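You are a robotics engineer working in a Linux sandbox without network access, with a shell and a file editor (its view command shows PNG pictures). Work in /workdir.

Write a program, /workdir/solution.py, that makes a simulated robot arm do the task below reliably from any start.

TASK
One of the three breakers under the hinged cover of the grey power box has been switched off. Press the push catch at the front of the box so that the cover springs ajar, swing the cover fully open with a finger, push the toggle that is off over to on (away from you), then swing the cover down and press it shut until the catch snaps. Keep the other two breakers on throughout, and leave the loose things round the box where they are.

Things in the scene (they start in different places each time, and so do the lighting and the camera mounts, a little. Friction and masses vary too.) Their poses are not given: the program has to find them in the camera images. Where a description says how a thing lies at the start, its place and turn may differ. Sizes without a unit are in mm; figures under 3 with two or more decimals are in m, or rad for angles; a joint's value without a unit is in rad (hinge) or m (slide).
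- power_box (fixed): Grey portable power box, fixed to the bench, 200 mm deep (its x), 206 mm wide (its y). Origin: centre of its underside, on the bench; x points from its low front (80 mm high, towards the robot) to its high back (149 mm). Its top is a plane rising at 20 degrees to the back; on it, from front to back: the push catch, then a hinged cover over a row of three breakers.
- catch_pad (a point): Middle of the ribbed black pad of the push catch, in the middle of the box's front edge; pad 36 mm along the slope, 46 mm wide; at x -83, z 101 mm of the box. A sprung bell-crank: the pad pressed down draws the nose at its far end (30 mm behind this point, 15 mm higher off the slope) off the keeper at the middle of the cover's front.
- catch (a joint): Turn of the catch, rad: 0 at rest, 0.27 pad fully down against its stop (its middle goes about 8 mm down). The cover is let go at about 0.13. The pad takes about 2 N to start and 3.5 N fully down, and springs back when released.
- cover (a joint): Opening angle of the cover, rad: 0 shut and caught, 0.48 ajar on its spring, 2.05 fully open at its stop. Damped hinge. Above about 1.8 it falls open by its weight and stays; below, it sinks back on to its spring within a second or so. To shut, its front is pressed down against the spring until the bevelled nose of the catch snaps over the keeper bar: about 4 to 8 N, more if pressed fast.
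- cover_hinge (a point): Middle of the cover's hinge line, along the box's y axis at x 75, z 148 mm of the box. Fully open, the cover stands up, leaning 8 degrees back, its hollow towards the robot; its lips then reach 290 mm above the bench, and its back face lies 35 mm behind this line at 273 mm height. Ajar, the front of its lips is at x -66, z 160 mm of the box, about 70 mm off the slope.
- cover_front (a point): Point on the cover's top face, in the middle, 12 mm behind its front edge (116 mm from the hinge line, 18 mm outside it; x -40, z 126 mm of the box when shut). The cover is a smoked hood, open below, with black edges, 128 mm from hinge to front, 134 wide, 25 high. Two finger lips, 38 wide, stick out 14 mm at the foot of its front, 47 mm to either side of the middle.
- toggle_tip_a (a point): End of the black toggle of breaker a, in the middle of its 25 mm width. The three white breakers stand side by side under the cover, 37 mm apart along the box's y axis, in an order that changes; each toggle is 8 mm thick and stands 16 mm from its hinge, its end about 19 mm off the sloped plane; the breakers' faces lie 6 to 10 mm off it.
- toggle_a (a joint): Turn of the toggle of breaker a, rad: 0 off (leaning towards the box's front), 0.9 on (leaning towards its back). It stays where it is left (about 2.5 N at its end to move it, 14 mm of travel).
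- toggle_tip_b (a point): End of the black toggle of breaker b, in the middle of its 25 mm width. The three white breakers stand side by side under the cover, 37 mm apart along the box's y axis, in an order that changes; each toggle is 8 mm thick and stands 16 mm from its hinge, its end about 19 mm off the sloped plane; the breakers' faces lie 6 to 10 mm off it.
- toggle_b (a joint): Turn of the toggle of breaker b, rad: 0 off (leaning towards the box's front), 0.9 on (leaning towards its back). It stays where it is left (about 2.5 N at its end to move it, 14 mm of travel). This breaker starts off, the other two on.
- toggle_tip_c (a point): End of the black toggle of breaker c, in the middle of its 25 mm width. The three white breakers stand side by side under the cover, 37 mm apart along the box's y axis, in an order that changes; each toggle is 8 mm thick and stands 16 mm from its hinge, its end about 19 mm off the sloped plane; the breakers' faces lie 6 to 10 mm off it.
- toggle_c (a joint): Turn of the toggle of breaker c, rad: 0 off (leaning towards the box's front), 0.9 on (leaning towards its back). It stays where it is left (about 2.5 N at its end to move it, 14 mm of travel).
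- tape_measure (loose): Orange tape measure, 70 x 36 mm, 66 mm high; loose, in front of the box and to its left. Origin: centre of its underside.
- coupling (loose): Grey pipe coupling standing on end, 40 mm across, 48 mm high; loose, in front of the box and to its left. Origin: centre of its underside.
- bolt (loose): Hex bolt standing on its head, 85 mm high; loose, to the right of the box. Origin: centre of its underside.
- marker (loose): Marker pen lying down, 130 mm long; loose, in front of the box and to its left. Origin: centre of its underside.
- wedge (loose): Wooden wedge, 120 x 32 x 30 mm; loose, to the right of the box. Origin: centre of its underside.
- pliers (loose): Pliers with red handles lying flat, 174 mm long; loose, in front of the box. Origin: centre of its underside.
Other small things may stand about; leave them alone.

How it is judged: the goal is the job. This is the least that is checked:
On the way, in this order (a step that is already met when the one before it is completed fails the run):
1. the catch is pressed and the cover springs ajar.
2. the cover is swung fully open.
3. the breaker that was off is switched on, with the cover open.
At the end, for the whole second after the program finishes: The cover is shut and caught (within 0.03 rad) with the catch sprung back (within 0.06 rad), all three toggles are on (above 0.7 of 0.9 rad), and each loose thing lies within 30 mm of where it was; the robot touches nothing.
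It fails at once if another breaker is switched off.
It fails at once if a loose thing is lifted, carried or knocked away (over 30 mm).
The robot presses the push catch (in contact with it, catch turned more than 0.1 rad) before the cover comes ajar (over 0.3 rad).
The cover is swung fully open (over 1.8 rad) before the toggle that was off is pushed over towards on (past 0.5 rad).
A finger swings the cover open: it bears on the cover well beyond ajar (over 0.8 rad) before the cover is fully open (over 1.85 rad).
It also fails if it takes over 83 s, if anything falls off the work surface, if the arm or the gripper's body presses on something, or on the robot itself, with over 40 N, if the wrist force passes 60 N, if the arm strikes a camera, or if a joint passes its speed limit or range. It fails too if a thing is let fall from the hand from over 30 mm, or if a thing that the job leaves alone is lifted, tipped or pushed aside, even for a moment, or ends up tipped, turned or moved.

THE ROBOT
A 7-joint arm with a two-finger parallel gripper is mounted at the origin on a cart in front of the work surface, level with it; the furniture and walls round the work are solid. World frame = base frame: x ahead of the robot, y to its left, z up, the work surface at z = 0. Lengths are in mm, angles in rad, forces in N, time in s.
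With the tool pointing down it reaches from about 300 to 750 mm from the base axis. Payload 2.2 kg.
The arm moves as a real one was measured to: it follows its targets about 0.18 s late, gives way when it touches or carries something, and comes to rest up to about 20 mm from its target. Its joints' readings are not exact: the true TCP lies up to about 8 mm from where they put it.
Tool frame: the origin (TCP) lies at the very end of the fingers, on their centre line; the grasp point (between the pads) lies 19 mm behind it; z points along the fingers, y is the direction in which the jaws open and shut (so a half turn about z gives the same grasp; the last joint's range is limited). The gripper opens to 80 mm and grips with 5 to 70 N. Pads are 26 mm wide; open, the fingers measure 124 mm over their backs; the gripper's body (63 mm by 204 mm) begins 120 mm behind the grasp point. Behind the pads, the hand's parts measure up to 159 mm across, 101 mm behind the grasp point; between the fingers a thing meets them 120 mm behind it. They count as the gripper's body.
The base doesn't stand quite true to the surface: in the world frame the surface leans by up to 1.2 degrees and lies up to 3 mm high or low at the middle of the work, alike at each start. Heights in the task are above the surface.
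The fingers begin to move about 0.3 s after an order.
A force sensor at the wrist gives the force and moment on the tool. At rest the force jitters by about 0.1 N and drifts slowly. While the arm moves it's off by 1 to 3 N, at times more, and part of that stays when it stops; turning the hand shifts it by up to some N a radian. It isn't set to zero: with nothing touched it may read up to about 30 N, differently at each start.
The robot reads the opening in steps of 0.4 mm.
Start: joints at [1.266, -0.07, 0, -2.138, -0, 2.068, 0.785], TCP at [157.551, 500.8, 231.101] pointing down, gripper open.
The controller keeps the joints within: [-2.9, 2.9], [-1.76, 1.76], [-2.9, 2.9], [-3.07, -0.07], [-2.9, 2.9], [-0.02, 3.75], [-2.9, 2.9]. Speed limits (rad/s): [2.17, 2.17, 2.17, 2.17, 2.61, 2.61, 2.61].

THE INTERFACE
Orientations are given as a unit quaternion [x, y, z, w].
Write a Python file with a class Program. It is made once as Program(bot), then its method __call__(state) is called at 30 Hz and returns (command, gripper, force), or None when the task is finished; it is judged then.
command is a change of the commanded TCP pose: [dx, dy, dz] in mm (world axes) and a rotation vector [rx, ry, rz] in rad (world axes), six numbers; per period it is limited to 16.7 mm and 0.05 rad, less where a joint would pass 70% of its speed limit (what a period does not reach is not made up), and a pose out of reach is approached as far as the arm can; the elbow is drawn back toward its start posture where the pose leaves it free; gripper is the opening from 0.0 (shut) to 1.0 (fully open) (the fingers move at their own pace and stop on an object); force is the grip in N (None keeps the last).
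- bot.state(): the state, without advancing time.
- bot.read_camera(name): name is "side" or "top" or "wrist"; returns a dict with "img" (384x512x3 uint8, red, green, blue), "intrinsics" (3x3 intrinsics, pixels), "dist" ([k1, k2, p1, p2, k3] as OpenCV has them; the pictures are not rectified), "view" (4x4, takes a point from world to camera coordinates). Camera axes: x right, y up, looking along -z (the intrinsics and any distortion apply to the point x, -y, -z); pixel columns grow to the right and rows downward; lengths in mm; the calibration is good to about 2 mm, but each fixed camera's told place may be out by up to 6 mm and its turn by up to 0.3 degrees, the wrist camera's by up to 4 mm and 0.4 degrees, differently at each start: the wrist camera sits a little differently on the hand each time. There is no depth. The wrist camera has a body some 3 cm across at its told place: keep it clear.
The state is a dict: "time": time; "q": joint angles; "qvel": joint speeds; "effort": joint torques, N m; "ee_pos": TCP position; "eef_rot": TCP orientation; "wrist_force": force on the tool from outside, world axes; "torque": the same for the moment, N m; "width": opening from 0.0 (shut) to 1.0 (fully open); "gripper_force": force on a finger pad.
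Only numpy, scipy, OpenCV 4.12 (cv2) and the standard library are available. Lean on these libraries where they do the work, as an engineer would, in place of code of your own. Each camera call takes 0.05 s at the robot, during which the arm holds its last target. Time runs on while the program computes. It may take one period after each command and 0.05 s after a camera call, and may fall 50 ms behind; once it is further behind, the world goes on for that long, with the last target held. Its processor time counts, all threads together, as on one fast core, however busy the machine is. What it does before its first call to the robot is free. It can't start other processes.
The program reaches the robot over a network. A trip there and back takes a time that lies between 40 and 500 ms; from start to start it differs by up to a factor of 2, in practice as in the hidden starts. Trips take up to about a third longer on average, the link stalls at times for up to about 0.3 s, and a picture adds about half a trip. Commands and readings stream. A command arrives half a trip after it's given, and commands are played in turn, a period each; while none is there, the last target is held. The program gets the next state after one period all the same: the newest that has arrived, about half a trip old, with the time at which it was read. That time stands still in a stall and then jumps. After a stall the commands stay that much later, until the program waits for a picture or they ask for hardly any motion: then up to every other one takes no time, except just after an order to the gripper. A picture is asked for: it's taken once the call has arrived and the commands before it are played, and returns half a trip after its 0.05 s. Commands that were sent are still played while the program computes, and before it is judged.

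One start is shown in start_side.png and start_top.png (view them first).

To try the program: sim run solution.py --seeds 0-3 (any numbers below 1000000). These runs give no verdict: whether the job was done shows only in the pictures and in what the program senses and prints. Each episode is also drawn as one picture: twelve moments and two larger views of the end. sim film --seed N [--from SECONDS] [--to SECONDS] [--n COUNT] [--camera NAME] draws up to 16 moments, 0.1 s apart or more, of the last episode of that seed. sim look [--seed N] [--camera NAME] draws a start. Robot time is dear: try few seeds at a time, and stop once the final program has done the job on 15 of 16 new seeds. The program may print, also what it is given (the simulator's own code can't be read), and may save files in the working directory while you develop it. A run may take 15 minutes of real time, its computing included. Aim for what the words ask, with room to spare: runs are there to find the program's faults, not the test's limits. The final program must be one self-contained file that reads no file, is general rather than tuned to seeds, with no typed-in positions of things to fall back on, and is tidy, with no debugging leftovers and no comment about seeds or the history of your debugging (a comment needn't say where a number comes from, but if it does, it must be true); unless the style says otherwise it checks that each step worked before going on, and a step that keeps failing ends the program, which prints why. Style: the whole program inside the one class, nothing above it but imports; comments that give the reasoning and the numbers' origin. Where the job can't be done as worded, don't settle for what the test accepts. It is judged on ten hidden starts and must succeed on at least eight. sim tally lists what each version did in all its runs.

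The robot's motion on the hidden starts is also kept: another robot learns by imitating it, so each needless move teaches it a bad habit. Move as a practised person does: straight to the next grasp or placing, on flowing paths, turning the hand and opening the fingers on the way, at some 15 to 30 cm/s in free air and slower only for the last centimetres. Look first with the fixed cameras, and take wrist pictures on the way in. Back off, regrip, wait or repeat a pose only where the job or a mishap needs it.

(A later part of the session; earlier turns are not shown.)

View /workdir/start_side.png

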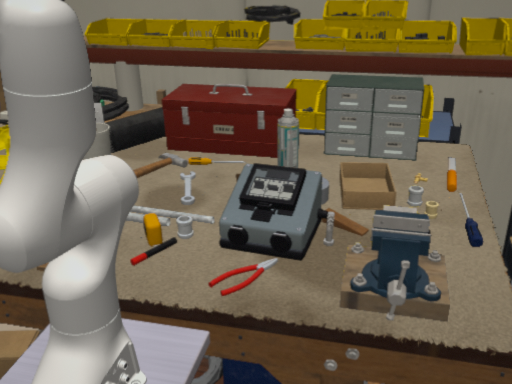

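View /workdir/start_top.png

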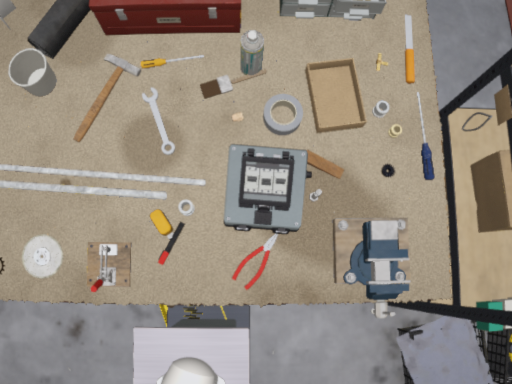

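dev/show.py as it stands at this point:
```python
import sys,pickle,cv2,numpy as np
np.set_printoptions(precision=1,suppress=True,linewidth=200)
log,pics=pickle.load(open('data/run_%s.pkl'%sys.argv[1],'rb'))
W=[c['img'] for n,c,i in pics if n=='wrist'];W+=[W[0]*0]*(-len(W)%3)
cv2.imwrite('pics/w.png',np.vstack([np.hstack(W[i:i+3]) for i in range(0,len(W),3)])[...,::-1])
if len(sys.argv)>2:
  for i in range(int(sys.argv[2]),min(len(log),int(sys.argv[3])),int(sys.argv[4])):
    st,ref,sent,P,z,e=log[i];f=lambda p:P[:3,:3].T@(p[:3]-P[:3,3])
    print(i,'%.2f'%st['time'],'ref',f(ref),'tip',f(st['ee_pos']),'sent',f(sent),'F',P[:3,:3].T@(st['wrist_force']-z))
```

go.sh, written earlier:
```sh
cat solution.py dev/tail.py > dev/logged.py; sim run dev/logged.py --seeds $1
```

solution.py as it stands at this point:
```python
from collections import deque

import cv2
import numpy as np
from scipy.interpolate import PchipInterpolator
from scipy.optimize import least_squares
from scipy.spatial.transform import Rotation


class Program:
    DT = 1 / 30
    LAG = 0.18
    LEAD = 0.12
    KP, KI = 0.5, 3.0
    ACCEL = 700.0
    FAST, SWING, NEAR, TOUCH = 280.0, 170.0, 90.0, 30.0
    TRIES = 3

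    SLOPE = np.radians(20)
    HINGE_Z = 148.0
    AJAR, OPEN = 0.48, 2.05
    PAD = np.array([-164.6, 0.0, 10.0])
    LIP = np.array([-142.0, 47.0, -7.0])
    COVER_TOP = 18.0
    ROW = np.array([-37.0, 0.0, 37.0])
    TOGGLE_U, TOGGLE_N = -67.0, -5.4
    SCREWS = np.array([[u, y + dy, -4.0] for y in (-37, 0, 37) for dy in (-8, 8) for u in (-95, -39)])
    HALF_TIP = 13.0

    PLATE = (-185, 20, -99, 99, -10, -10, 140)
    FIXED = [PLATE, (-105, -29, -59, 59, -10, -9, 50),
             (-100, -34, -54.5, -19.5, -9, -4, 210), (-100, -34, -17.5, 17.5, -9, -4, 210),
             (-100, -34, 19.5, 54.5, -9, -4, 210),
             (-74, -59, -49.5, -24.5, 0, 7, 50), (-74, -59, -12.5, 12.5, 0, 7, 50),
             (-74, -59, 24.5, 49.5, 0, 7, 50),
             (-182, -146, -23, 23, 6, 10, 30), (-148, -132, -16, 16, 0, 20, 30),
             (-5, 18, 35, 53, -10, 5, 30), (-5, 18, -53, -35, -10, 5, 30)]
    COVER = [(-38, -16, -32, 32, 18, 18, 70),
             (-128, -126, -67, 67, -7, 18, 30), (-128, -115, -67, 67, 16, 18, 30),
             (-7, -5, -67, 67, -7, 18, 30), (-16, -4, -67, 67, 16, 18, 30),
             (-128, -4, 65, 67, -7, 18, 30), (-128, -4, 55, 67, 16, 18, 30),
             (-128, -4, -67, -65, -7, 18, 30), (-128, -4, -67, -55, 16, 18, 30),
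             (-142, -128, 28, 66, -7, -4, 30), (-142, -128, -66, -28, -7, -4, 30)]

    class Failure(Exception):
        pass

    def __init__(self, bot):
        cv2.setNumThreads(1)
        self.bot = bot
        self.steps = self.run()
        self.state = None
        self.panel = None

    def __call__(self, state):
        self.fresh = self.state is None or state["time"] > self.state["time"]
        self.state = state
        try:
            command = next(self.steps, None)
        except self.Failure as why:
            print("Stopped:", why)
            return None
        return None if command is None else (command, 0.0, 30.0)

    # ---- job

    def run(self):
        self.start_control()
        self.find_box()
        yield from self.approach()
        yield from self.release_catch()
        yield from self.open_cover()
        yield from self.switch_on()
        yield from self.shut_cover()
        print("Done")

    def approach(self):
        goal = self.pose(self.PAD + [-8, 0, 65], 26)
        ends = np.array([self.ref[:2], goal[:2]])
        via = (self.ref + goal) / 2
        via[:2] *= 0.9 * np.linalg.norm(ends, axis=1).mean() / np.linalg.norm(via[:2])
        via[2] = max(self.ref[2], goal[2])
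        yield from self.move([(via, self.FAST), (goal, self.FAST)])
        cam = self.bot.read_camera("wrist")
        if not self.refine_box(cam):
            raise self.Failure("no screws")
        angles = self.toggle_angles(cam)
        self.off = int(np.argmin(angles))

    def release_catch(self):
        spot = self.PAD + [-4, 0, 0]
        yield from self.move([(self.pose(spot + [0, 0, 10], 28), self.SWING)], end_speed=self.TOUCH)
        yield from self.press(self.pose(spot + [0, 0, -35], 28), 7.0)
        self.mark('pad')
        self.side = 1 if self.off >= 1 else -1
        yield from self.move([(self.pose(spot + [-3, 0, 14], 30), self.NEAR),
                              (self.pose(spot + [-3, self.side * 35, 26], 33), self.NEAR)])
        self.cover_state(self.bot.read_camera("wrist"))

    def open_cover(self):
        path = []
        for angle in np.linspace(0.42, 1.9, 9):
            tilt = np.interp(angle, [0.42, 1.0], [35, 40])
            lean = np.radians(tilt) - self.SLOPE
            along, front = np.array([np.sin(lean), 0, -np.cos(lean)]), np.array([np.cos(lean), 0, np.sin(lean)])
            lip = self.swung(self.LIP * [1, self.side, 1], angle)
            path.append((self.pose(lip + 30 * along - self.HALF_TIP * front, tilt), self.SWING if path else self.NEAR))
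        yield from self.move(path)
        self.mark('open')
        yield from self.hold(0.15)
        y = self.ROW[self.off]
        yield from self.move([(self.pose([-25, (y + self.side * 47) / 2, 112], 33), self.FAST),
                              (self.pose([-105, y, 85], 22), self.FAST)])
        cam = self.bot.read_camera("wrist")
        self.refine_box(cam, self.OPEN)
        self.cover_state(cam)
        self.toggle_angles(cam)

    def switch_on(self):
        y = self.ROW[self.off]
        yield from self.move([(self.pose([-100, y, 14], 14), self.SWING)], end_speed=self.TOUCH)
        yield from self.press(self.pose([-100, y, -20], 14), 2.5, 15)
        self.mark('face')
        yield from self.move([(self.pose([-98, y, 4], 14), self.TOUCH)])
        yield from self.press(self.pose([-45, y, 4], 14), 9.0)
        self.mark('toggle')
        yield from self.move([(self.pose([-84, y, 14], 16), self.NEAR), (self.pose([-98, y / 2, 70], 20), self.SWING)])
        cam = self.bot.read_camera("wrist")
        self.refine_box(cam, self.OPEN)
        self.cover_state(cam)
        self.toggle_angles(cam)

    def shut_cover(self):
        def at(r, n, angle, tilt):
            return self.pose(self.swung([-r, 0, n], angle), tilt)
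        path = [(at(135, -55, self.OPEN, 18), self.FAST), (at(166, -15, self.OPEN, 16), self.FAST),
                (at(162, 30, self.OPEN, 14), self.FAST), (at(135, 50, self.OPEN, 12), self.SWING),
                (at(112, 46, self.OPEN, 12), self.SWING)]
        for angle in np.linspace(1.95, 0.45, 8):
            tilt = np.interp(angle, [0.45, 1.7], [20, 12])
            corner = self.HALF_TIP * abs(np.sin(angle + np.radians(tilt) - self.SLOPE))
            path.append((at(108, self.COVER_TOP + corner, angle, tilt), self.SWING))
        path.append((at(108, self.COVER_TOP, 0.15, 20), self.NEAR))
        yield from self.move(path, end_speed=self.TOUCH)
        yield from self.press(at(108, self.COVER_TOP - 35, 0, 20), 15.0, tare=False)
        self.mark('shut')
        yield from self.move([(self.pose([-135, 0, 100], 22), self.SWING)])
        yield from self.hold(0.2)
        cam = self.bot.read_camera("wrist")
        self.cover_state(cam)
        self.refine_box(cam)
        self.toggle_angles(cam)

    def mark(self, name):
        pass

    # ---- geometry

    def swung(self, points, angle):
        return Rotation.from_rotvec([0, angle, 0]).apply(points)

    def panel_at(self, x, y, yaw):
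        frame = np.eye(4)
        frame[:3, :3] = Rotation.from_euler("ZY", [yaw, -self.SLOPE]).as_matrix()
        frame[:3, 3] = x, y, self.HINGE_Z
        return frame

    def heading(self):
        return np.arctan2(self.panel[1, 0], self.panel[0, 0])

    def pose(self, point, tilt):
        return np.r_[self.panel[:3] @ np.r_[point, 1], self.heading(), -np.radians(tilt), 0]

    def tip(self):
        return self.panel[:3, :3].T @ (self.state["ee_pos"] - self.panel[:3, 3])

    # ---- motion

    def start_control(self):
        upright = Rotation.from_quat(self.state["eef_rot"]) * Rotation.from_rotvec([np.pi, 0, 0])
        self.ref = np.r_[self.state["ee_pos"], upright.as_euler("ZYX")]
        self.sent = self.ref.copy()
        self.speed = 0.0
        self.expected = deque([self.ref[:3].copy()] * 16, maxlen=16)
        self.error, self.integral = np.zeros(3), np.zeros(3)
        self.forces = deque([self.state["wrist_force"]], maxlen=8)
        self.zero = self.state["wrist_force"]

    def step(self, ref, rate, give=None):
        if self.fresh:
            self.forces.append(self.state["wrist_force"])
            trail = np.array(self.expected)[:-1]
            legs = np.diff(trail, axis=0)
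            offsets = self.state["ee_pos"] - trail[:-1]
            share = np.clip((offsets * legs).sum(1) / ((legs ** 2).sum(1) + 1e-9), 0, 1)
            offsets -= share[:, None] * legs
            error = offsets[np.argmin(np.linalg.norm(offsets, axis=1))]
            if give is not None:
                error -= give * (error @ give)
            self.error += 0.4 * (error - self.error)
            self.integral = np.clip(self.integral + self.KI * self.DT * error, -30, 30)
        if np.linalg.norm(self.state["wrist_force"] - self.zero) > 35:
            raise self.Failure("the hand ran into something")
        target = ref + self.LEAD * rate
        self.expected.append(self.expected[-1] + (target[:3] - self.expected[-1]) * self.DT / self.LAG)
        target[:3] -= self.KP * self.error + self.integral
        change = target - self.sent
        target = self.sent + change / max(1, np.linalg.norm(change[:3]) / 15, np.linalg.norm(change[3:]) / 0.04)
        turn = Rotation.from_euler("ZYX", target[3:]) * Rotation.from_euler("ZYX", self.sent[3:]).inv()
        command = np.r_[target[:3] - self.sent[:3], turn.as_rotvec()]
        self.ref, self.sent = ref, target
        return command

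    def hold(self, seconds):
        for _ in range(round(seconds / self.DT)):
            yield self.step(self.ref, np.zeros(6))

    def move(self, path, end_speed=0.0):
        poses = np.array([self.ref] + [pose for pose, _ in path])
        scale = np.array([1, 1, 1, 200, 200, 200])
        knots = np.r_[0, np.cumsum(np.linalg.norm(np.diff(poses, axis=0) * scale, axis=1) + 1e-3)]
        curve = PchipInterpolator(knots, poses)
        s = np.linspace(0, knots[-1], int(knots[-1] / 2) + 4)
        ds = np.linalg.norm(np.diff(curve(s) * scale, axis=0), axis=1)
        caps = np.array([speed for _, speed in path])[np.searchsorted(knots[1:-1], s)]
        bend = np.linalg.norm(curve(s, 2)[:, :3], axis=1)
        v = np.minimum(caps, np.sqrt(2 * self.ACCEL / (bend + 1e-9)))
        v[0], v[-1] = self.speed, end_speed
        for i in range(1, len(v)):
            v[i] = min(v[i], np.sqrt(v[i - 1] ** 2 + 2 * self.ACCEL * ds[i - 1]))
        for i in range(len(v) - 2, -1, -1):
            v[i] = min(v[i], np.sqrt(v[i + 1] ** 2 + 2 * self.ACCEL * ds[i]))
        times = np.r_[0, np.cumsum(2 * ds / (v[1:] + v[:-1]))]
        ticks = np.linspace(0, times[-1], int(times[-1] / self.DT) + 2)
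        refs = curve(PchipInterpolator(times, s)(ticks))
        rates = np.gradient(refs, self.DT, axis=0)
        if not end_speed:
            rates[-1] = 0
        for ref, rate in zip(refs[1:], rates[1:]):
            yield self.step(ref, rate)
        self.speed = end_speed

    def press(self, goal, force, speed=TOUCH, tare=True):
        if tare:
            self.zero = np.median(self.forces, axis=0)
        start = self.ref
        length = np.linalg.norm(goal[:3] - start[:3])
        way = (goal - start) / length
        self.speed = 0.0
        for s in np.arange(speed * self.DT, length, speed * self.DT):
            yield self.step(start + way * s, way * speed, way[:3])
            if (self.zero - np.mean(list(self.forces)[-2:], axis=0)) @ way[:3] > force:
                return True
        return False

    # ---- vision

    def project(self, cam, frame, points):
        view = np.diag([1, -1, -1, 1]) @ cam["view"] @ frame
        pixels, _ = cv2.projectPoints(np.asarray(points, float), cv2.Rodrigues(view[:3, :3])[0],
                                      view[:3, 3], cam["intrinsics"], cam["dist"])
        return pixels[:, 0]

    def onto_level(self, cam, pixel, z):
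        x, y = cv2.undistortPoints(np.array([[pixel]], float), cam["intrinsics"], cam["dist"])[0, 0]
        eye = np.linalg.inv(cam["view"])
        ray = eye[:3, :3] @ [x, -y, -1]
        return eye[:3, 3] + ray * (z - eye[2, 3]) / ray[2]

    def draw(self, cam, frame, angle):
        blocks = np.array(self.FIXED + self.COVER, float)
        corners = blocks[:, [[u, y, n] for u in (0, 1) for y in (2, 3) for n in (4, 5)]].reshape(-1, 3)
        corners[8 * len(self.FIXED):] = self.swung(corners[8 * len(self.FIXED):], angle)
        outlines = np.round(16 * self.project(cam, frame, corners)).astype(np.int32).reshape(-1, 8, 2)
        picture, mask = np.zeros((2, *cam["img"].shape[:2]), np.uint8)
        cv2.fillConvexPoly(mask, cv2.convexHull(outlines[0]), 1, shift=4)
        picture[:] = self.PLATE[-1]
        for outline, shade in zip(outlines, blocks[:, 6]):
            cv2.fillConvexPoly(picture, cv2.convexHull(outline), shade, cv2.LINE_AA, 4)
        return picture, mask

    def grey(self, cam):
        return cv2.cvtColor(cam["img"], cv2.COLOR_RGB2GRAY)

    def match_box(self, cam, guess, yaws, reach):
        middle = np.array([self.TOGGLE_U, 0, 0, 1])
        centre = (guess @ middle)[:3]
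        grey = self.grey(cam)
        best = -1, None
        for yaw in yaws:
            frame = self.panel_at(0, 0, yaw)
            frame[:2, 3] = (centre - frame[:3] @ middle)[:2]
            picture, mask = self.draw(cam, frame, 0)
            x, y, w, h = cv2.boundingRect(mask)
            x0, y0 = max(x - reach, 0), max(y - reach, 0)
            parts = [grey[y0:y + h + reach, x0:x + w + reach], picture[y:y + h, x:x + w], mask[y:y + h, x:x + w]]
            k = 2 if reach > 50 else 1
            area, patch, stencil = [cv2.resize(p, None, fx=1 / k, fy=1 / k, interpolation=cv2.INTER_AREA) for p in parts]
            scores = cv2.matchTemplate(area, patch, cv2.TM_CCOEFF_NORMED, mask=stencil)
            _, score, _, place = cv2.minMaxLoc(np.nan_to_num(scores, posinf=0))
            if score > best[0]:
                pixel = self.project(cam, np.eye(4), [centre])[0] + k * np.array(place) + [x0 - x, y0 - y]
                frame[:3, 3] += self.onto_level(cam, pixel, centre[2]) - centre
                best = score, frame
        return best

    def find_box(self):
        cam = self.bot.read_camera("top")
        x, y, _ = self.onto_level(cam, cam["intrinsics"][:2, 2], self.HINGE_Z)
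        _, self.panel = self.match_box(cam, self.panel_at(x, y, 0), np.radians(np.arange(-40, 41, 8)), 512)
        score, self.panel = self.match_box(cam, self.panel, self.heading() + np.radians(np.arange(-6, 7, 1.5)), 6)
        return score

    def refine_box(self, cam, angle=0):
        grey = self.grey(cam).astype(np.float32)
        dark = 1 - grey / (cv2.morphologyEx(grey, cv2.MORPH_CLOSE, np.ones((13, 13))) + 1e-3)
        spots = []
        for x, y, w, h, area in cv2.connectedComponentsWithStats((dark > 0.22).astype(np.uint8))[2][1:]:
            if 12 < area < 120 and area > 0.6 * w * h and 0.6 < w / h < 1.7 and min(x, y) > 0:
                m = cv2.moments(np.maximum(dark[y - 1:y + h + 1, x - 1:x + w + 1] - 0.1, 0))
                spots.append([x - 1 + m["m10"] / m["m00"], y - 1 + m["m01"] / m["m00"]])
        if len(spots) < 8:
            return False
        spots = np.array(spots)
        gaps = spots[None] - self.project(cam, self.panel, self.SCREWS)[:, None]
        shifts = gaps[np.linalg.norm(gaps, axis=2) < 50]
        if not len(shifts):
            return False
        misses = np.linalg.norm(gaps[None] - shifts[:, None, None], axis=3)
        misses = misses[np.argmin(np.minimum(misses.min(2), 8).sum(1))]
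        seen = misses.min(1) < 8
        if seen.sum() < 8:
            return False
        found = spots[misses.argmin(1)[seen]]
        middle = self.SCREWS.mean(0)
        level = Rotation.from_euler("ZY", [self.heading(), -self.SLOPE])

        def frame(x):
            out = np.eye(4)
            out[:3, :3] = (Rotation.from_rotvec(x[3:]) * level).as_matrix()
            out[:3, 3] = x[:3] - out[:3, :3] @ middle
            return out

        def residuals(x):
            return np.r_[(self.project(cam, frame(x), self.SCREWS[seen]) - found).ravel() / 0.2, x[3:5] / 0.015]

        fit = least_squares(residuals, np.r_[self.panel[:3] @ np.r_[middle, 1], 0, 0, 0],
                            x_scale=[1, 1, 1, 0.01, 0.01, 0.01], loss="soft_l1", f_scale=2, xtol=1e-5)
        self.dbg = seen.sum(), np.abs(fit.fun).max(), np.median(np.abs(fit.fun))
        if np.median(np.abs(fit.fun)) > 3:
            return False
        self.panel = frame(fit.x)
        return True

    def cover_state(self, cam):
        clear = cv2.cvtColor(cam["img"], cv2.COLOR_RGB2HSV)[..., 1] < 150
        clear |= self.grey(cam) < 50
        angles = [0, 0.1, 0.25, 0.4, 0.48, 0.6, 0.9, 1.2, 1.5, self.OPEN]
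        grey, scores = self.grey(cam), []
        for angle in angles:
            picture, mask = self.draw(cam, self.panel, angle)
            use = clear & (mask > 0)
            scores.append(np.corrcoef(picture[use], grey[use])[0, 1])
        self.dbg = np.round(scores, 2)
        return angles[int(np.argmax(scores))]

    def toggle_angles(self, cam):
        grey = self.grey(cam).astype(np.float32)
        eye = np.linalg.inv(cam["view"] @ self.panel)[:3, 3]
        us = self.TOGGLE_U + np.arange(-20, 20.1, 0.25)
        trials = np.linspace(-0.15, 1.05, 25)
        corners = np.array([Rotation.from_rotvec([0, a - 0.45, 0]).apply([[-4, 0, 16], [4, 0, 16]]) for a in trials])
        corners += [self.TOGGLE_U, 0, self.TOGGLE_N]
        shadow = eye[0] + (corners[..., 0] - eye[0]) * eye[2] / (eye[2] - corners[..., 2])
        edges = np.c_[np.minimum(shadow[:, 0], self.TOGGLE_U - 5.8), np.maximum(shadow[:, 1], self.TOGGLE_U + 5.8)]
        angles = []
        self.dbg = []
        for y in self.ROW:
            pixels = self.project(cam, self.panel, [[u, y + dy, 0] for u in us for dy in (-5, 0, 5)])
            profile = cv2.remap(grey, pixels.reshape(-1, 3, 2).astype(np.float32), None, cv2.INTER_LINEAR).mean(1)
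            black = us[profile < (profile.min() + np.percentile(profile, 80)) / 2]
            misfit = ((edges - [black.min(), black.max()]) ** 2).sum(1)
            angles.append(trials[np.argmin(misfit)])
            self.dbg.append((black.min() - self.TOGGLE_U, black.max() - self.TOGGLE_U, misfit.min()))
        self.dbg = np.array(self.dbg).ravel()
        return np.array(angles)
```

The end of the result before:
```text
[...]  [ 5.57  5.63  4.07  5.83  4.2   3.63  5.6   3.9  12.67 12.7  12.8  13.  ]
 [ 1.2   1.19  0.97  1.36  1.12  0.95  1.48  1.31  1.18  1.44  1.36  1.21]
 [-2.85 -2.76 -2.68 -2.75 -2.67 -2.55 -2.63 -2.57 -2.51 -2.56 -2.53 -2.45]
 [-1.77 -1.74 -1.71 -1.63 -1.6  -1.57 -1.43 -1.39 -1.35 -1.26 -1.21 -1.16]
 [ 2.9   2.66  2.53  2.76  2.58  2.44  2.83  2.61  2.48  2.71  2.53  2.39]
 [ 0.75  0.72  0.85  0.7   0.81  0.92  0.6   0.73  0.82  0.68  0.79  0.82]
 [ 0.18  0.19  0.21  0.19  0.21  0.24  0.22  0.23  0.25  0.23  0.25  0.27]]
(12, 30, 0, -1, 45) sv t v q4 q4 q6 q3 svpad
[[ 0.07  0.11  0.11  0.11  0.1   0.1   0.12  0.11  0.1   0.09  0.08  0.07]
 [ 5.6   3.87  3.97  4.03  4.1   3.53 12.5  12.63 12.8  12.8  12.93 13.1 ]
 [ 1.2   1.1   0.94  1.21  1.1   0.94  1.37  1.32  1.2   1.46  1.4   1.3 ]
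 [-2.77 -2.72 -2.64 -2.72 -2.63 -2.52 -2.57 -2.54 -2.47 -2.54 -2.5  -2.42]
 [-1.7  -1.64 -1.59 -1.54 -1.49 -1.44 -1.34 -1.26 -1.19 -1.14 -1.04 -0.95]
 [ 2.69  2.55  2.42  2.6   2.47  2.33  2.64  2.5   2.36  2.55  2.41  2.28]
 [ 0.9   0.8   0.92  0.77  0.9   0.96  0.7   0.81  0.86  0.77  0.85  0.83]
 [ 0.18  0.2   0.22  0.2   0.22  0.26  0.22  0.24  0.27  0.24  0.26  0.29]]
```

```bash
cd /workdir; python3 - <<'E'
import re
s=open('solution.py').read()
a=s.index("    def approach(self):");b=s.index("    def mark(self")
s=s[:a]+'''    def approach(self):
        goal = self.pose([-125, 55, 85], 15)
        ends = np.array([self.ref[:2], goal[:2]])
        via = (self.ref + goal) / 2
        via[:2] *= 0.9 * np.linalg.norm(ends, axis=1).mean() / np.linalg.norm(via[:2])
        via[2] = max(self.ref[2], goal[2])
        yield from self.move([(via, self.FAST), (goal, self.FAST)])
        cam = self.look()
        if not self.refine_box(cam):
            raise self.Failure("no screws")
        angles = self.toggle_angles(cam)
        self.off = int(np.argmin(angles))

    def release_catch(self):
        yield from self.move([(self.pose([-169, 6, 42], 13), self.SWING), (self.pose([-174, 0, 18], 13), self.NEAR)],
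                             end_speed=self.TOUCH)
        yield from self.press(self.pose([-174, 0, -25], 13), 7.0)
        yield from self.move([(self.pose([-176, 6, 22], 15), self.NEAR), (self.pose([-168, 40, 24], 21), self.NEAR)])
        self.cover_state(self.look())

    def open_cover(self):
        path = []
        tilt = 22
        lean = np.radians(tilt) - self.SLOPE
        along, front = np.array([np.sin(lean), 0, -np.cos(lean)]), np.array([np.cos(lean), 0, np.sin(lean)])
        for angle in np.linspace(0.46, 1.93, 9):
            lip = self.swung(self.LIP, angle)
            path.append((self.pose(lip + 42 * along - self.HALF_TIP * front, tilt), self.SWING if path else self.NEAR))
        yield from self.move(path)
        self.mark('open')
        yield from self.hold(0.15)
        y = self.ROW[self.off]
        yield from self.move([(self.pose([-100, y, 75], 15), self.FAST)])
        cam = self.look()
        self.refine_box(cam, self.OPEN)
        self.cover_state(cam)
        self.toggle_angles(cam)

    def switch_on(self):
        y = self.ROW[self.off]
        yield from self.move([(self.pose([-100, y, 12], 13), self.SWING)], end_speed=self.TOUCH)
        yield from self.press(self.pose([-100, y, -20], 13), 4)
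        self.mark('face')
        yield from self.move([(self.pose([-98, y, self.tip()[2] + 1], 13), self.NEAR)])
        yield from self.press(self.pose([-45, y, self.tip()[2] + 1], 13), 9.0)
        self.mark('toggle')
        yield from self.move([(self.pose([-86, y, 16], 13), self.NEAR), (self.pose([-95, y / 2, 70], 16), self.SWING)])
        cam = self.look()
        self.refine_box(cam, self.OPEN)
        self.cover_state(cam)
        self.toggle_angles(cam)

    def shut_cover(self):
        def at(r, n, angle, tilt):
            return self.pose(self.swung([-r, 0, n], angle), tilt)
        path = [(at(135, -55, self.OPEN, 16), self.FAST), (at(166, -15, self.OPEN, 16), self.FAST),
                (at(162, 30, self.OPEN, 15), self.FAST), (at(135, 50, self.OPEN, 14), self.SWING),
                (at(112, 46, self.OPEN, 14), self.SWING)]
        for angle in np.linspace(1.95, 0.45, 8):
            corner = self.HALF_TIP * abs(np.sin(angle + np.radians(14) - self.SLOPE))
            path.append((at(110, self.COVER_TOP + corner, angle, 14), self.SWING))
        path.append((at(112, self.COVER_TOP, 0.12, 14), self.NEAR))
        yield from self.move(path, end_speed=self.TOUCH)
        yield from self.press(at(112, self.COVER_TOP - 35, 0, 14), 14.0)
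        self.mark('shut')
        yield from self.move([(self.pose([-120, 0, 95], 15), self.SWING)])
        yield from self.hold(0.2)
        cam = self.look()
        self.cover_state(cam)
        self.refine_box(cam)
        self.toggle_angles(cam)

    def look(self):
        cam = self.bot.read_camera("wrist")
        for _ in range(6):
            self.expected.append(self.expected[-1] + (self.ref[:3] - self.expected[-1]) * self.DT / self.LAG)
        self.state, self.fresh = self.bot.state(), False
        self.zero = self.state["wrist_force"]
        return cam

'''+s[b:]
s=s.replace("KP, KI = 0.5, 3.0","KP, KI = 0.2, 1.6").replace("LEAD = 0.12","LEAD = 0.10").replace("LAG = 0.18","LAG = 0.2").replace("ACCEL = 700.0","ACCEL = 550.0").replace("90.0, 30.0","90.0, 15.0").replace("[-142.0, 47.0","[-142.0, 43.0")
s=s.replace(""", speed=TOUCH, tare=True):
        if tare:
            self.zero = np.median(self.forces, axis=0)
""",""", speed=TOUCH):
""")
open('solution.py','w').write(s)
E
sh dev/go.sh 0; python3 dev/show.py 1293_5371 100 900 4
```

View /workdir/pics/w.png

```text
seed 0: ran (25.29 s, 0.06 s of it while the program computed)
  peaks (forces smoothed over 0.04 s; joint_speed as a share of its limit): {'wrist_N': 14.39, 'joint_speed': 0.38}
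  printed:
        find_box 0.8303272724151611  [ 592.29 -203.84  148.     14.5 ]
        refine_box True [12.    0.39  0.09] [ 590.88 -209.84  148.59   15.38]
        toggle_angles [ 0.9   0.85 -0.1 ] [ -5.25   9.75   0.3   -5.5    9.25   0.13 -12.75   5.75   0.06] 
    6.8 190 press True tip [-176.65    0.25   -0.27] F [-3.24  2.64  8.55]
        cover_state 0.48 [ 0.47  0.51  0.63  0.79  0.8   0.52 -0.09  0.42  0.42  0.42] 
    9.9 276 open tip [12.98 44.19 99.94] F [ 0.33 -0.14  0.73]
        refine_box True [12.    0.41  0.11] [ 589.68 -211.27  148.04   15.35]
        cover_state 2.05 [0.36 0.37 0.37 0.39 0.4  0.42 0.47 0.25 0.47 0.8 ] 
        toggle_angles [ 0.85  0.85 -0.1 ] [ -5.25   8.25   0.4   -5.     8.     0.64 -14.     6.     0.06] 
    14.0 392 press True tip [-99.87  37.54  -5.48] F [-0.84  0.82  4.19]
    14.0 392 face tip [-99.87  37.54  -5.48] F [-0.84  0.82  4.19]
    15.9 450 press True tip [-97.47  37.03  -5.03] F [-9.31 -0.34  1.49]
    15.9 450 toggle tip [-97.47  37.03  -5.03] F [-9.31 -0.34  1.49]
        refine_box True [12.    0.6   0.08] [ 589.3  -211.59  147.35   15.35]
        cover_state 2.05 [0.29 0.3  0.32 0.33 0.36 0.37 0.42 0.3  0.27 0.79] 
        toggle_angles [0.85 0.85 0.55] [-5.    7.75  0.75 -5.    7.5   0.65 -6.75  6.    0.1 ] 
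    22.5 640 press True tip [-111.94    0.52   15.69] F [-2.18  5.02  9.26]
    22.5 640 shut tip [-111.94    0.52   15.69] F [-2.18  5.02  9.26]
        cover_state 0 [ 0.82  0.76  0.62  0.5   0.46  0.39  0.16 -0.05  0.33  0.28] 
        refine_box True [12.    1.23  0.16] [ 588.36 -211.79  146.69   15.3 ]
        toggle_angles [0.9  0.85 0.5 ] [-5.25  9.25  0.32 -5.25  8.75  0.32 -5.25  6.    0.34] 
    Done
    key 1293_5371 q4min -2.66 q4max -1.74 q6max 2.70
seed 0 drawn, picture: /workdir/pics/film_13_0.png
1 run
100 3.55 ref [-124.6   56.3   85.1] tip [-126.7   82.7   88.1] sent [-122.6   46.8   82.7] F [-0.4 -1.7 -0.7]
104 3.92 ref [-123.    61.6   82.3] tip [-125.1   63.    80.6] sent [-121.5   52.9   80.3] F [-0.2  0.4  0.2]
108 4.06 ref [-128.6   54.7   81.1] tip [-123.3   63.8   80. ] sent [-132.2   40.5   78.5] F [0.4 0.8 0.4]
112 4.18 ref [-139.8   40.6   76.6] tip [-123.7   63.4   79.8] sent [-146.5   22.1   71.2] F [0.5 0.8 0.1]
116 4.33 ref [-152.    24.9   67.4] tip [-130.6   55.6   79.7] sent [-157.6    7.2   58.7] F [-0.1  1.2  0.5]
120 4.47 ref [-162.8   12.    53.5] tip [-143.9   40.9   76.8] sent [-165.8   -2.7   41.8] F [0.1 1.1 0.3]
124 4.59 ref [-169.5    5.6   40.9] tip [-155.4   26.4   69. ] sent [-167.7   -4.4   31.5] F [-0.1 -0.   0.3]
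128 4.72 ref [-172.4    2.3   30.1] tip [-164.    15.    55.6] sent [-168.2   -6.8   19.6] F [-0.5 -0.5  0.6]
132 4.86 ref [-173.8    0.3   20.1] tip [-170.5    8.1   39. ] sent [-168.3   -7.8   13.4] F [-0.3 -0.5 -0.3]
136 4.99 ref [-174.   -0.   17.] tip [-172.     5.4   26.5] sent [-168.    -8.    13.8] F [0.6 0.1 0.1]
140 5.13 ref [-174.   -0.   15.] tip [-172.7    3.4   16.7] sent [-168.5   -8.7   11.8] F [-0.7  0.2 -0.6]
144 5.25 ref [-174.    0.   13.] tip [-173.3    2.1   13.6] sent [-168.5   -9.     9.8] F [-0.1 -0.2  0.1]
148 5.39 ref [-174.    0.   11.] tip [-172.9    0.9   13.2] sent [-168.8   -9.1    7.8] F [0.2 0.6 0.2]
152 5.53 ref [-174.    0.    9.] tip [-173.     0.4   12.9] sent [-169.    -9.     5.8] F [ 0.1 -0.   0.4]
156 5.66 ref [-174.    0.    7.] tip [-173.2    0.3   11.6] sent [-169.1   -9.     3.8] F [0.3 0.3 0.3]
160 5.79 ref [-174.    0.    5.] tip [-173.4    0.4    9.6] sent [-169.2   -9.1    1.8] F [0.3 0.1 0.4]
164 5.92 ref [-174.    0.    3.] tip [-173.8    0.4    8.1] sent [-169.2   -9.2   -0.2] F [-0.1  0.7  2.7]
168 6.07 ref [-174.   -0.    1.] tip [-174.     0.4    7.6] sent [-169.2   -9.2   -2.2] F [-0.5  1.2  3.3]
172 6.19 ref [-174.    0.   -1.] tip [-174.4    0.4    6.7] sent [-169.1   -9.3   -4.2] F [-1.1  0.9  3.4]
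176 6.33 ref [-174.    0.   -3.] tip [-175.1    0.4    4.9] sent [-168.8   -9.4   -6.2] F [-1.3  1.2  3.9]
180 6.46 ref [-174.   -0.   -5.] tip [-175.8    0.4    3.1] sent [-168.3   -9.5   -8.2] F [-1.8  1.2  4.3]
184 6.59 ref [-174.    0.   -7.] tip [-176.4    0.4    1.4] sent [-167.7   -9.6  -10.2] F [-2.1  1.4  4.7]
188 6.72 ref [-174.    0.   -9.] tip [-176.8    0.4   -0.1] sent [-167.1   -9.6  -12.2] F [-2.1  1.8  6.8]
192 6.87 ref [-174.2    0.3   -6.8] tip [-176.6    0.2   -0.3] sent [-167.1   -8.7   -3.9] F [-3.5  2.9  8.4]
196 7.00 ref [-175.     1.8    3.8] tip [-176.6    0.3   -0.4] sent [-167.6   -6.5    9.5] F [-3.7  3.1  9.4]
200 7.12 ref [-175.7    3.9   15.2] tip [-176.6   -0.    -0.2] sent [-167.8   -3.5   21. ] F [-3.4  3.9  8.2]
204 7.25 ref [-175.6    8.5   23.4] tip [-175.5   -1.2    1.8] sent [-165.9    6.5   23. ] F [-2.   2.1  3.1]
208 7.39 ref [-173.4   18.3   24.7] tip [-170.7   -4.4    9.2] sent [-164.4   19.1   22. ] F [0.4 1.  0.7]
212 7.53 ref [-170.9   28.5   24.7] tip [-165.9   -2.7   16.3] sent [-164.5   31.4   20.7] F [ 0.6 -0.3  0.7]
216 7.65 ref [-168.6   37.7   24.2] tip [-164.     8.1   17.5] sent [-165.9   36.7   20.7] F [-0.2 -0.3  0.7]
220 7.78 ref [-167.6   40.    23.9] tip [-164.2   21.2   16. ] sent [-165.4   35.    21.7] F [ 1.   0.3 -0.5]
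224 8.14 ref [-161.2   40.8   21.4] tip [-168.6   35.9   17.3] sent [-151.6   36.1   19. ] F [ 0.5 -0.1  0.4]
228 8.28 ref [-150.3   42.2   17.4] tip [-167.8   35.9   17.9] sent [-140.4   37.5   16. ] F [ 0.4 -0.5  0.1]
232 8.42 ref [-139.8   43.    16.2] tip [-162.9   38.4   17.3] sent [-131.6   38.2   26.2] F [-0.  -0.4  0.4]
236 8.54 ref [-132.1   43.    32.1] tip [-153.6   42.1   17.1] sent [-123.3   37.9   47.4] F [ 0.5  0.  -0.2]
240 8.67 ref [-121.1   43.    48.2] tip [-143.3   43.6   18.7] sent [-108.    37.4   63.1] F [ 0.  -0.1 -1.3]
244 8.82 ref [-105.5   43.    64.3] tip [-136.    42.2   28.1] sent [-91.   37.7  77.6] F [-2.5  1.4 -1.5]
248 8.94 ref [-87.7  43.   77.6] tip [-126.3   41.9   42.6] sent [-71.5  38.   88.8] F [-4.9  1.1  1.1]
252 9.07 ref [-68.   43.   88.1] tip [-108.9   41.3   61.6] sent [-50.2  38.4  96.6] F [-2.6  0.   1.7]
256 9.21 ref [-46.9  43.   95.3] tip [-86.4  40.7  78.6] sent [-28.   38.9 100.9] F [-2.  -1.   0.5]
260 9.34 ref [-24.9  43.   99.2] tip [-63.6  41.5  91.2] sent [ -5.4  39.4 101.5] F [ 0.6 -0.6 -0.5]
264 9.45 ref [-2.6 43.  99.6] tip [-46.3  43.5  99.2] sent [17.3 39.  97.9] F [ 0.3 -0.4  0.6]
268 9.61 ref [17.8 43.  96.6] tip [-21.5  44.7 105.1] sent [33.2 38.5 91.7] F [ 1.4 -1.   1.1]
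272 9.74 ref [29.3 43.  93.7] tip [ -4.1  44.6 104.1] sent [37.3 38.  88.4] F [-0.2  0.   0.6]
276 9.88 ref [31.8 43.  93. ] tip [13.  44.2 99.9] sent [34.7 37.8 88.3] F [ 0.3 -0.1  0.7]
280 10.01 ref [31.5 43.  92.9] tip [27.2 44.2 93.2] sent [32.4 37.5 88.4] F [ 0.8  0.5 -0.6]
284 10.14 ref [24.5 42.7 92. ] tip [31.9 43.2 87.3] sent [17.8 36.8 88.5] F [ 1.3  0.  -0.7]
288 10.28 ref [ 8.1 41.9 89.7] tip [31.6 42.8 85.2] sent [-6.4 35.9 87.5] F [ 0.9 -0.4 -0.3]
292 10.41 ref [-17.7  40.7  86.2] tip [29.6 41.4 85.1] sent [-39.6  34.7  84.8] F [1.2 0.5 0.6]
296 10.54 ref [-50.5  39.3  81.7] tip [17.  36.8 82.4] sent [-72.6  34.7  82.2] F [ 2.5 -0.7  0.4]
300 10.67 ref [-76.3  38.1  78.2] tip [-7.1 32.1 78.2] sent [-91.7  36.2  81.7] F [ 2.4 -1.1  0.8]
304 10.81 ref [-92.7  37.3  76. ] tip [-43.7  28.7  74.3] sent [-101.5   38.5   82.2] F [-0.4 -1.4  0.2]
308 10.94 ref [-99.6  37.   75.1] tip [-72.6  29.3  73.2] sent [-101.8   40.5   83.1] F [-0.1 -1.1 -0.5]
312 11.31 ref [-98.5  37.9  72.4] tip [-94.   39.2  77.2] sent [-98.7  40.3  74.7] F [-0.  -0.5  0.1]
316 11.43 ref [-98.8  37.7  60.6] tip [-93.7  39.3  78. ] sent [-98.9  39.1  54.6] F [ 0.4 -0.7  0.2]
320 11.57 ref [-99.3  37.4  40.2] tip [-95.   40.3  77. ] sent [-99.5  38.2  29.6] F [ 0.5 -0.5  0.5]
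324 11.70 ref [-99.8  37.1  21.8] tip [-98.1  42.7  69.7] sent [-99.7  36.7  17.8] F [ 0.2 -0.7  1.4]
328 11.83 ref [-100.    37.    12.8] tip [-100.6   42.5   51.1] sent [-99.3  35.4  15.9] F [-0.  -0.9  0.6]
332 11.97 ref [-100.    37.    10.5] tip [-105.    42.8   28.5] sent [-97.8  34.3  15.3] F [ 0.3 -0.7 -1.2]
336 12.10 ref [-100.    37.     8.5] tip [-108.9   42.7   15.2] sent [-95.4  33.   13.3] F [ 0.  -0.5 -1.2]
340 12.23 ref [-100.    37.     6.5] tip [-107.8   41.2   13.6] sent [-93.4  32.1  11.3] F [ 0.4 -0.4  0. ]
344 12.37 ref [-100.    37.     4.5] tip [-104.4   39.1   15.4] sent [-92.8  31.9   9.3] F [ 0.5 -0.4  0.2]
348 12.50 ref [-100.    37.     2.5] tip [-101.8   38.1   15.6] sent [-92.7  31.9   7.3] F [ 1.  -0.4  0.2]
352 12.63 ref [-100.    37.     0.5] tip [-100.9   38.1   13.9] sent [-92.8  31.8   5.3] F [ 0.4 -0.2  0.5]
356 12.77 ref [-100.    37.    -1.5] tip [-100.9   38.3   11.5] sent [-92.7  31.5   3.3] F [ 0.6 -0.3  0.2]
360 12.90 ref [-100.    37.    -3.5] tip [-101.1   38.2    9.2] sent [-92.4  31.2   1.3] F [ 0.4 -0.5  0.1]
364 13.04 ref [-100.    37.    -5.5] tip [-101.1   37.9    7. ] sent [-92.2  31.1  -0.7] F [ 0.7 -0.7  0.3]
368 13.17 ref [-100.    37.    -7.5] tip [-101.    37.7    5.2] sent [-91.9  30.9  -2.7] F [ 0.3 -0.3  0.4]
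372 13.29 ref [-100.    37.    -9.5] tip [-100.7   37.6    3.4] sent [-91.8  30.8  -4.7] F [ 0.1 -0.8  0. ]
376 13.43 ref [-100.    37.   -11.5] tip [-100.3   37.6    1.3] sent [-91.8  30.7  -6.7] F [ 0.  -0.   0.5]
380 13.57 ref [-100.    37.   -13.5] tip [-100.    37.6   -0.8] sent [-91.9  30.6  -8.7] F [ 0.1 -0.3  0.2]
384 13.70 ref [-100.    37.   -15.5] tip [-99.8  37.6  -2.8] sent [-92.   30.5 -10.7] F [ 0.4 -0.7  0.1]
388 13.83 ref [-100.    37.   -17.5] tip [-100.    37.7   -4.8] sent [-92.   30.3 -12.7] F [-0.2 -0.5  0.8]
392 13.97 ref [-99.9  37.  -18.6] tip [-99.9  37.5  -5.5] sent [-91.7  30.2 -11.2] F [-0.8  0.8  4.2]
396 14.10 ref [-99.   37.  -11.7] tip [-99.9  37.6  -5.5] sent [-90.   30.1  -0.4] F [-0.9  0.9  4.7]
400 14.24 ref [-98.1  37.   -4.8] tip [-99.8  37.4  -5.5] sent [-89.5  30.   -0.7] F [-1.2  1.5  4.3]
404 14.36 ref [-96.5  37.   -4.5] tip [-99.5  37.1  -5.3] sent [-86.8  30.   -2. ] F [-2.2  1.8  2.2]
408 14.50 ref [-94.5  37.   -4.5] tip [-99.5  36.9  -5.2] sent [-84.8  30.1  -2.1] F [-2.   1.4  1.9]
412 14.64 ref [-92.5  37.   -4.5] tip [-99.3  36.9  -5.2] sent [-82.8  30.1  -2.4] F [-3.3  0.7  1.5]
416 14.78 ref [-90.5  37.   -4.5] tip [-99.1  37.   -5.1] sent [-80.8  30.1  -2.7] F [-3.7  0.5  1.1]
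420 14.90 ref [-88.5  37.   -4.5] tip [-98.8  37.   -5. ] sent [-78.8  30.1  -2.9] F [-4.3 -0.1  0.5]
424 15.04 ref [-86.5  37.   -4.5] tip [-98.5  37.1  -4.9] sent [-76.8  30.   -2.9] F [-5.1 -0.2  0.2]
428 15.17 ref [-84.5  37.   -4.5] tip [-98.5  37.1  -5. ] sent [-74.8  30.   -2.8] F [-5.9 -0.1  1.1]
432 15.30 ref [-82.5  37.   -4.5] tip [-98.2  37.1  -5. ] sent [-72.8  30.   -2.6] F [-6.4 -0.6  0.9]
436 15.43 ref [-80.5  37.   -4.4] tip [-98.1  37.1  -5. ] sent [-70.8  30.   -2.5] F [-7.1 -0.5  1.1]
440 15.57 ref [-78.5  37.   -4.4] tip [-97.9  37.1  -5.1] sent [-68.8  30.   -2.4] F [-8.1 -0.9  1.7]
444 15.71 ref [-76.5  37.   -4.4] tip [-97.7  37.1  -5. ] sent [-66.8  30.   -2.3] F [-8.  -0.4  1.5]
448 15.83 ref [-74.5  37.   -4.4] tip [-97.6  37.   -5. ] sent [-64.8  29.9  -2.1] F [-9.  -0.3  1.7]
452 15.97 ref [-75.5  37.2  -2.3] tip [-97.4  37.   -5. ] sent [-65.3  30.5   4.2] F [-9.6 -0.1  1.6]
456 16.10 ref [-81.4  37.6   6.4] tip [-97.2  37.   -5. ] sent [-68.3  30.6  16.5] F [-9.8 -0.2  1.9]
460 16.23 ref [-86.4  36.8  17.2] tip [-96.6  36.9  -4.4] sent [-68.   28.5  30.4] F [-4.5  1.   5.7]
464 16.37 ref [-91.5  33.3  34.1] tip [-83.7  33.7   2.9] sent [-73.9  23.4  54. ] F [-2.5 -1.1 -1.1]
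468 16.49 ref [-95.   26.5  53.8] tip [-77.8  33.2  10.7] sent [-76.3  16.   70.3] F [-1.5 -0.1 -1.7]
472 16.63 ref [-95.3  20.7  66. ] tip [-72.3  28.7  27.8] sent [-80.2  13.8  74.8] F [ 1.1 -0.3 -0.1]
476 16.77 ref [-95.   18.5  70. ] tip [-71.4  22.3  47. ] sent [-86.   16.3  72.5] F [ 0.4 -0.3  0.3]
480 17.17 ref [-91.3  18.1  73.8] tip [-82.1  11.5  70.1] sent [-78.5  16.8  81.6] F [-0.3  1.  -1. ]
484 17.31 ref [-81.3  16.5  84.4] tip [-84.5  13.2  68.3] sent [-63.4  15.1  98.9] F [-0.5  0.7 -1.5]
488 17.43 ref [-63.4  13.5 100.6] tip [-83.2  13.2  70.5] sent [-39.9  11.9 120.3] F [-1.3  0.3 -2.2]
492 17.57 ref [-36.2   8.8 120.4] tip [-74.8  14.4  81.1] sent [ -6.9   6.2 141.9] F [-1.5  2.3 -3.3]
496 17.70 ref [ -3.9   3.1 137.9] tip [-54.5  14.3 101.9] sent [ 26.6  -0.7 156.6] F [-2.1  1.1 -1.3]
500 17.83 ref [ 28.   -1.1 150.6] tip [-26.7  12.5 128.2] sent [ 58.6  -2.4 165.1] F [-0.3  0.9 -1. ]
504 17.97 ref [ 57.7  -0.1 155.5] tip [  4.8  10.4 153.3] sent [ 84.   -2.9 155.7] F [0.2 1.9 0.6]
508 18.10 ref [ 82.2   0.  144.9] tip [ 36.5   7.6 168.1] sent [108.7  -4.8 131.6] F [-1.1  0.3  0.3]
512 18.23 ref [101.    0.  130.3] tip [ 66.4   6.6 168.1] sent [116.5  -6.  111.4] F [-0.8  0.   0.7]
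516 18.37 ref [107.8  -0.  110.2] tip [ 90.4   5.2 150.4] sent [113.2  -7.   84.1] F [0.6 0.3 0.9]
520 18.50 ref [104.9   0.   92.9] tip [105.7   4.7 123.3] sent [101.6  -7.8  72.2] F [ 0.3  0.5 -0.8]
524 18.63 ref [95.1  0.  79.1] tip [107.8   3.3  94.4] sent [88.2 -8.6 66. ] F [ 0.5  1.2 -2.1]
528 18.77 ref [82.1 -0.  83.4] tip [104.1  -0.8  72.3] sent [68.3 -8.1 85.9] F [ 0.3  0.3 -1.5]
532 18.90 ref [63.3 -0.  94.6] tip [96.5 -4.1 60.8] sent [ 47.4  -6.7 106.9] F [ 0.1  0.9 -2.8]
536 19.04 ref [ 43.4   0.  105.2] tip [83.6 -8.2 65.2] sent [ 27.2  -4.6 118.7] F [ 4.9  1.2 -3.2]
540 19.17 ref [ 22.   -0.  112.3] tip [ 68.9 -13.2  83.2] sent [  6.9  -1.3 124.9] F [ 0.3  0.5 -1.7]
544 19.31 ref [ -0.6  -0.  114.1] tip [ 48.6 -15.6 107.1] sent [-16.8   2.6 120.6] F [-0.6  0.3 -0.6]
548 19.43 ref [-23.    0.  111.4] tip [ 27.9 -12.9 119.8] sent [-39.7   5.5 111. ] F [ 0.2  0.6 -0.1]
552 19.57 ref [-44.4   0.  104.3] tip [  2.5  -5.8 121.8] sent [-59.9   6.2  97.8] F [-0.   0.1 -0.4]
556 19.70 ref [-64.1   0.   93.1] tip [-22.3  -0.8 114.3] sent [-77.4   5.6  82.8] F [-0.5  0.3 -1.1]
560 19.83 ref [-80.8   0.   78.4] tip [-45.7   2.  101.1] sent [-90.9   4.6  67.7] F [-1.2  0.8 -1.3]
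564 19.97 ref [-90.4  -0.   66.3] tip [-66.4   3.4  85.4] sent [-95.2   3.6  59.7] F [-0.5 -0.1 -0.8]
568 20.10 ref [-96.8  -0.   56.2] tip [-83.7   4.8  70.8] sent [-101.5    2.4   49.6] F [-1.  -0.4 -1.6]
572 20.23 ref [-102.7   -0.    45.7] tip [-93.8   6.3  61.8] sent [-106.3    0.9   38.5] F [ 0.6  0.3 -0.6]
576 20.38 ref [-107.5   -0.    35.2] tip [-97.2   6.7  56. ] sent [-109.3   -0.7   29.2] F [ 0.4  0.2 -0.5]
580 20.50 ref [-109.1    0.    30.8] tip [-101.1    6.6   48.4] sent [-108.2   -2.1   29.7] F [0.4 1.1 0.4]
584 20.63 ref [-109.2   -0.    28.8] tip [-105.6    6.2   38. ] sent [-108.4   -3.4   27.8] F [-0.2  0.7 -1.1]
588 20.77 ref [-109.3    0.    26.8] tip [-109.    5.   31.] sent [-108.5   -4.4   25.8] F [-0.2  1.  -0.4]
592 20.90 ref [-109.4    0.    24.8] tip [-109.9    4.3   29.5] sent [-108.2   -5.2   23.8] F [-0.1  1.1 -0.4]
596 21.03 ref [-109.6   -0.    22.8] tip [-110.1    3.9   29.3] sent [-108.    -6.    21.8] F [-0.1  1.4 -0.1]
600 21.17 ref [-109.7    0.    20.8] tip [-110.4    3.5   28.4] sent [-107.7   -6.7   19.7] F [0.  1.5 0.2]
604 21.30 ref [-109.8    0.    18.8] tip [-111.     3.1   26.6] sent [-107.5   -7.3   17.7] F [-0.2  2.1 -0.1]
608 21.43 ref [-109.9    0.    16.8] tip [-111.6    2.4   24.4] sent [-107.1   -7.7   15.7] F [ 0.   1.6 -0.1]
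612 21.57 ref [-110.     0.    14.8] tip [-111.7    2.2   23.6] sent [-106.7   -8.1   13.7] F [-0.2  2.6  2.3]
616 21.70 ref [-110.2    0.    12.8] tip [-111.7    2.3   23.5] sent [-106.3   -8.6   11.6] F [-0.7  2.5  3.1]
620 21.83 ref [-110.3    0.    10.8] tip [-111.8    2.3   23.2] sent [-106.    -9.1    9.6] F [-0.5  2.9  4. ]
624 21.97 ref [-110.4    0.     8.8] tip [-111.9    2.3   22.2] sent [-105.6   -9.6    7.6] F [-1.1  3.1  5.2]
628 22.11 ref [-110.5    0.     6.8] tip [-112.1    2.2   21.2] sent [-105.2  -10.     5.6] F [-1.4  3.2  6.1]
632 22.15 ref [-110.7   -0.     4.8] tip [-112.1    2.2   20.9] sent [-105.   -10.3    3.6] F [-1.6  3.5  6.3]
636 22.37 ref [-110.8    0.     2.8] tip [-112.4    1.7   17.7] sent [-105.   -10.3    1.5] F [-0.4  2.2  0.4]
640 22.50 ref [-110.9    0.     1.7] tip [-111.9    0.5   15.7] sent [-104.9  -10.3    3.1] F [-2.2  5.   9.3]
644 22.63 ref [-111.6   -0.     8.9] tip [-111.8    0.4   15.8] sent [-106.1  -10.3   14.9] F [-2.9  4.7  8.3]
648 22.77 ref [-113.3    0.    25.7] tip [-111.8    0.5   15.7] sent [-108.6  -10.4   37.9] F [-2.9  4.6  9. ]
652 22.91 ref [-115.4    0.    48.2] tip [-111.9    0.4   15.7] sent [-111.   -10.5   61.9] F [-2.4  5.3  9.4]
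656 23.04 ref [-117.6    0.    70.6] tip [-111.7   -0.2   16.2] sent [-113.2  -10.5   83.7] F [-1.2  3.3  4. ]
660 23.17 ref [-119.3    0.    87.5] tip [-110.8   -4.8   19.6] sent [-114.7   -9.3   93.5] F [-0.5  1.3 -2.2]
664 23.30 ref [-120.     0.    94.6] tip [-110.7   -9.    33.1] sent [-115.5   -6.7   93.5] F [ 0.1  0.5 -1.5]
668 23.43 ref [-120.    0.   95.] tip [-110.1  -10.4   56.3] sent [-116.8   -4.1   91.8] F [-0.   0.7 -0.4]
672 23.56 ref [-119.1   -0.3   95. ] tip [-108.5  -10.7   78.1] sent [-117.6   -2.6   91.7] F [-0.1 -0.5  0.6]
```

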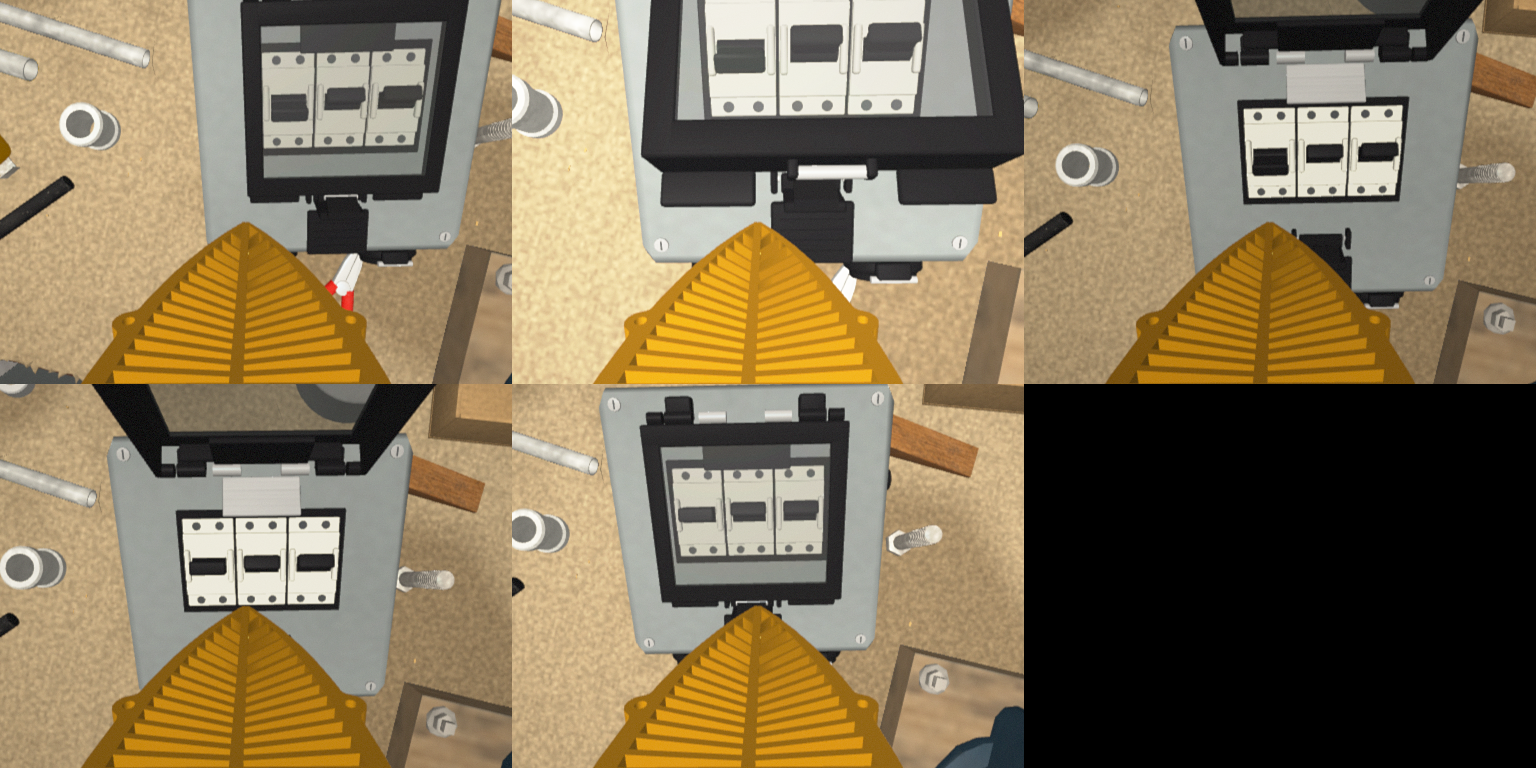

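```bash
cd /workdir; cat > dev/ft.py <<'E'
import sys,pickle,numpy as np;sys.path.insert(0,'.')
from solution import Program
from scipy.optimize import least_squares
class B:
    def read_camera(s,n): return s.d[n]
b=B();p=Program(b);log,pics=pickle.load(open('data/ex1.pkl','rb'));b.d=pics[0][0]
C=[pics[i][0]['wrist'] for i in range(1,7)];_,pp=pickle.load(open('data/run_1293_5371.pkl','rb'));C+=[pp[1][1],pp[3][1]]
D=[]
for c in C:
    p.find_box();p.refine_box(c);p.toggle_angles(c);e=np.linalg.inv(c['view']@p.panel)[:3,3];d=p.dbg.reshape(3,3)
    D.append((e[0]+67,e[2],d[:2,0].mean(),d[:2,1].mean(),d[2,0],d[2,1]));print(np.round(D[-1],2))
D=np.array(D)
def res(x):
    sh=lambda u,n:D[:,0]+(u-D[:,0])*D[:,1]/(D[:,1]-n)
    return np.r_[sh(x[0]+x[2],x[1])-D[:,3],sh(-x[0]+x[2],x[1])-D[:,4]]
r=least_squares(res,[10,7,0]);print(r.x,r.fun.round(1))
E
python3 dev/ft.py
```

```text
[-10.25 298.42  -5.62  11.38 -10.75   5.5 ]
[-29.9  257.01  -5.75  12.25 -10.     5.5 ]
[124.23 230.46  -5.     6.75 -16.5    6.75]
[ 79.38 259.24  -5.     8.38 -14.25   6.25]
[ 79.62 262.43  -5.25   8.12 -14.25   6.  ]
[-76.08 283.83  -6.    13.62  -8.5    5.25]
[ 38.2  260.08  -5.38   9.5  -12.75   5.75]
[ 72.47 253.61  -5.12   8.12 -14.     6.  ]
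[10.80579504  9.11276635 -0.05106399] [ 0.  -0.  -0.7 -0.1  0.2  0.   0.3  0.3 -0.1 -0.2  0.1  0.1  0.1 -0.2
  0.1  0. ]
```

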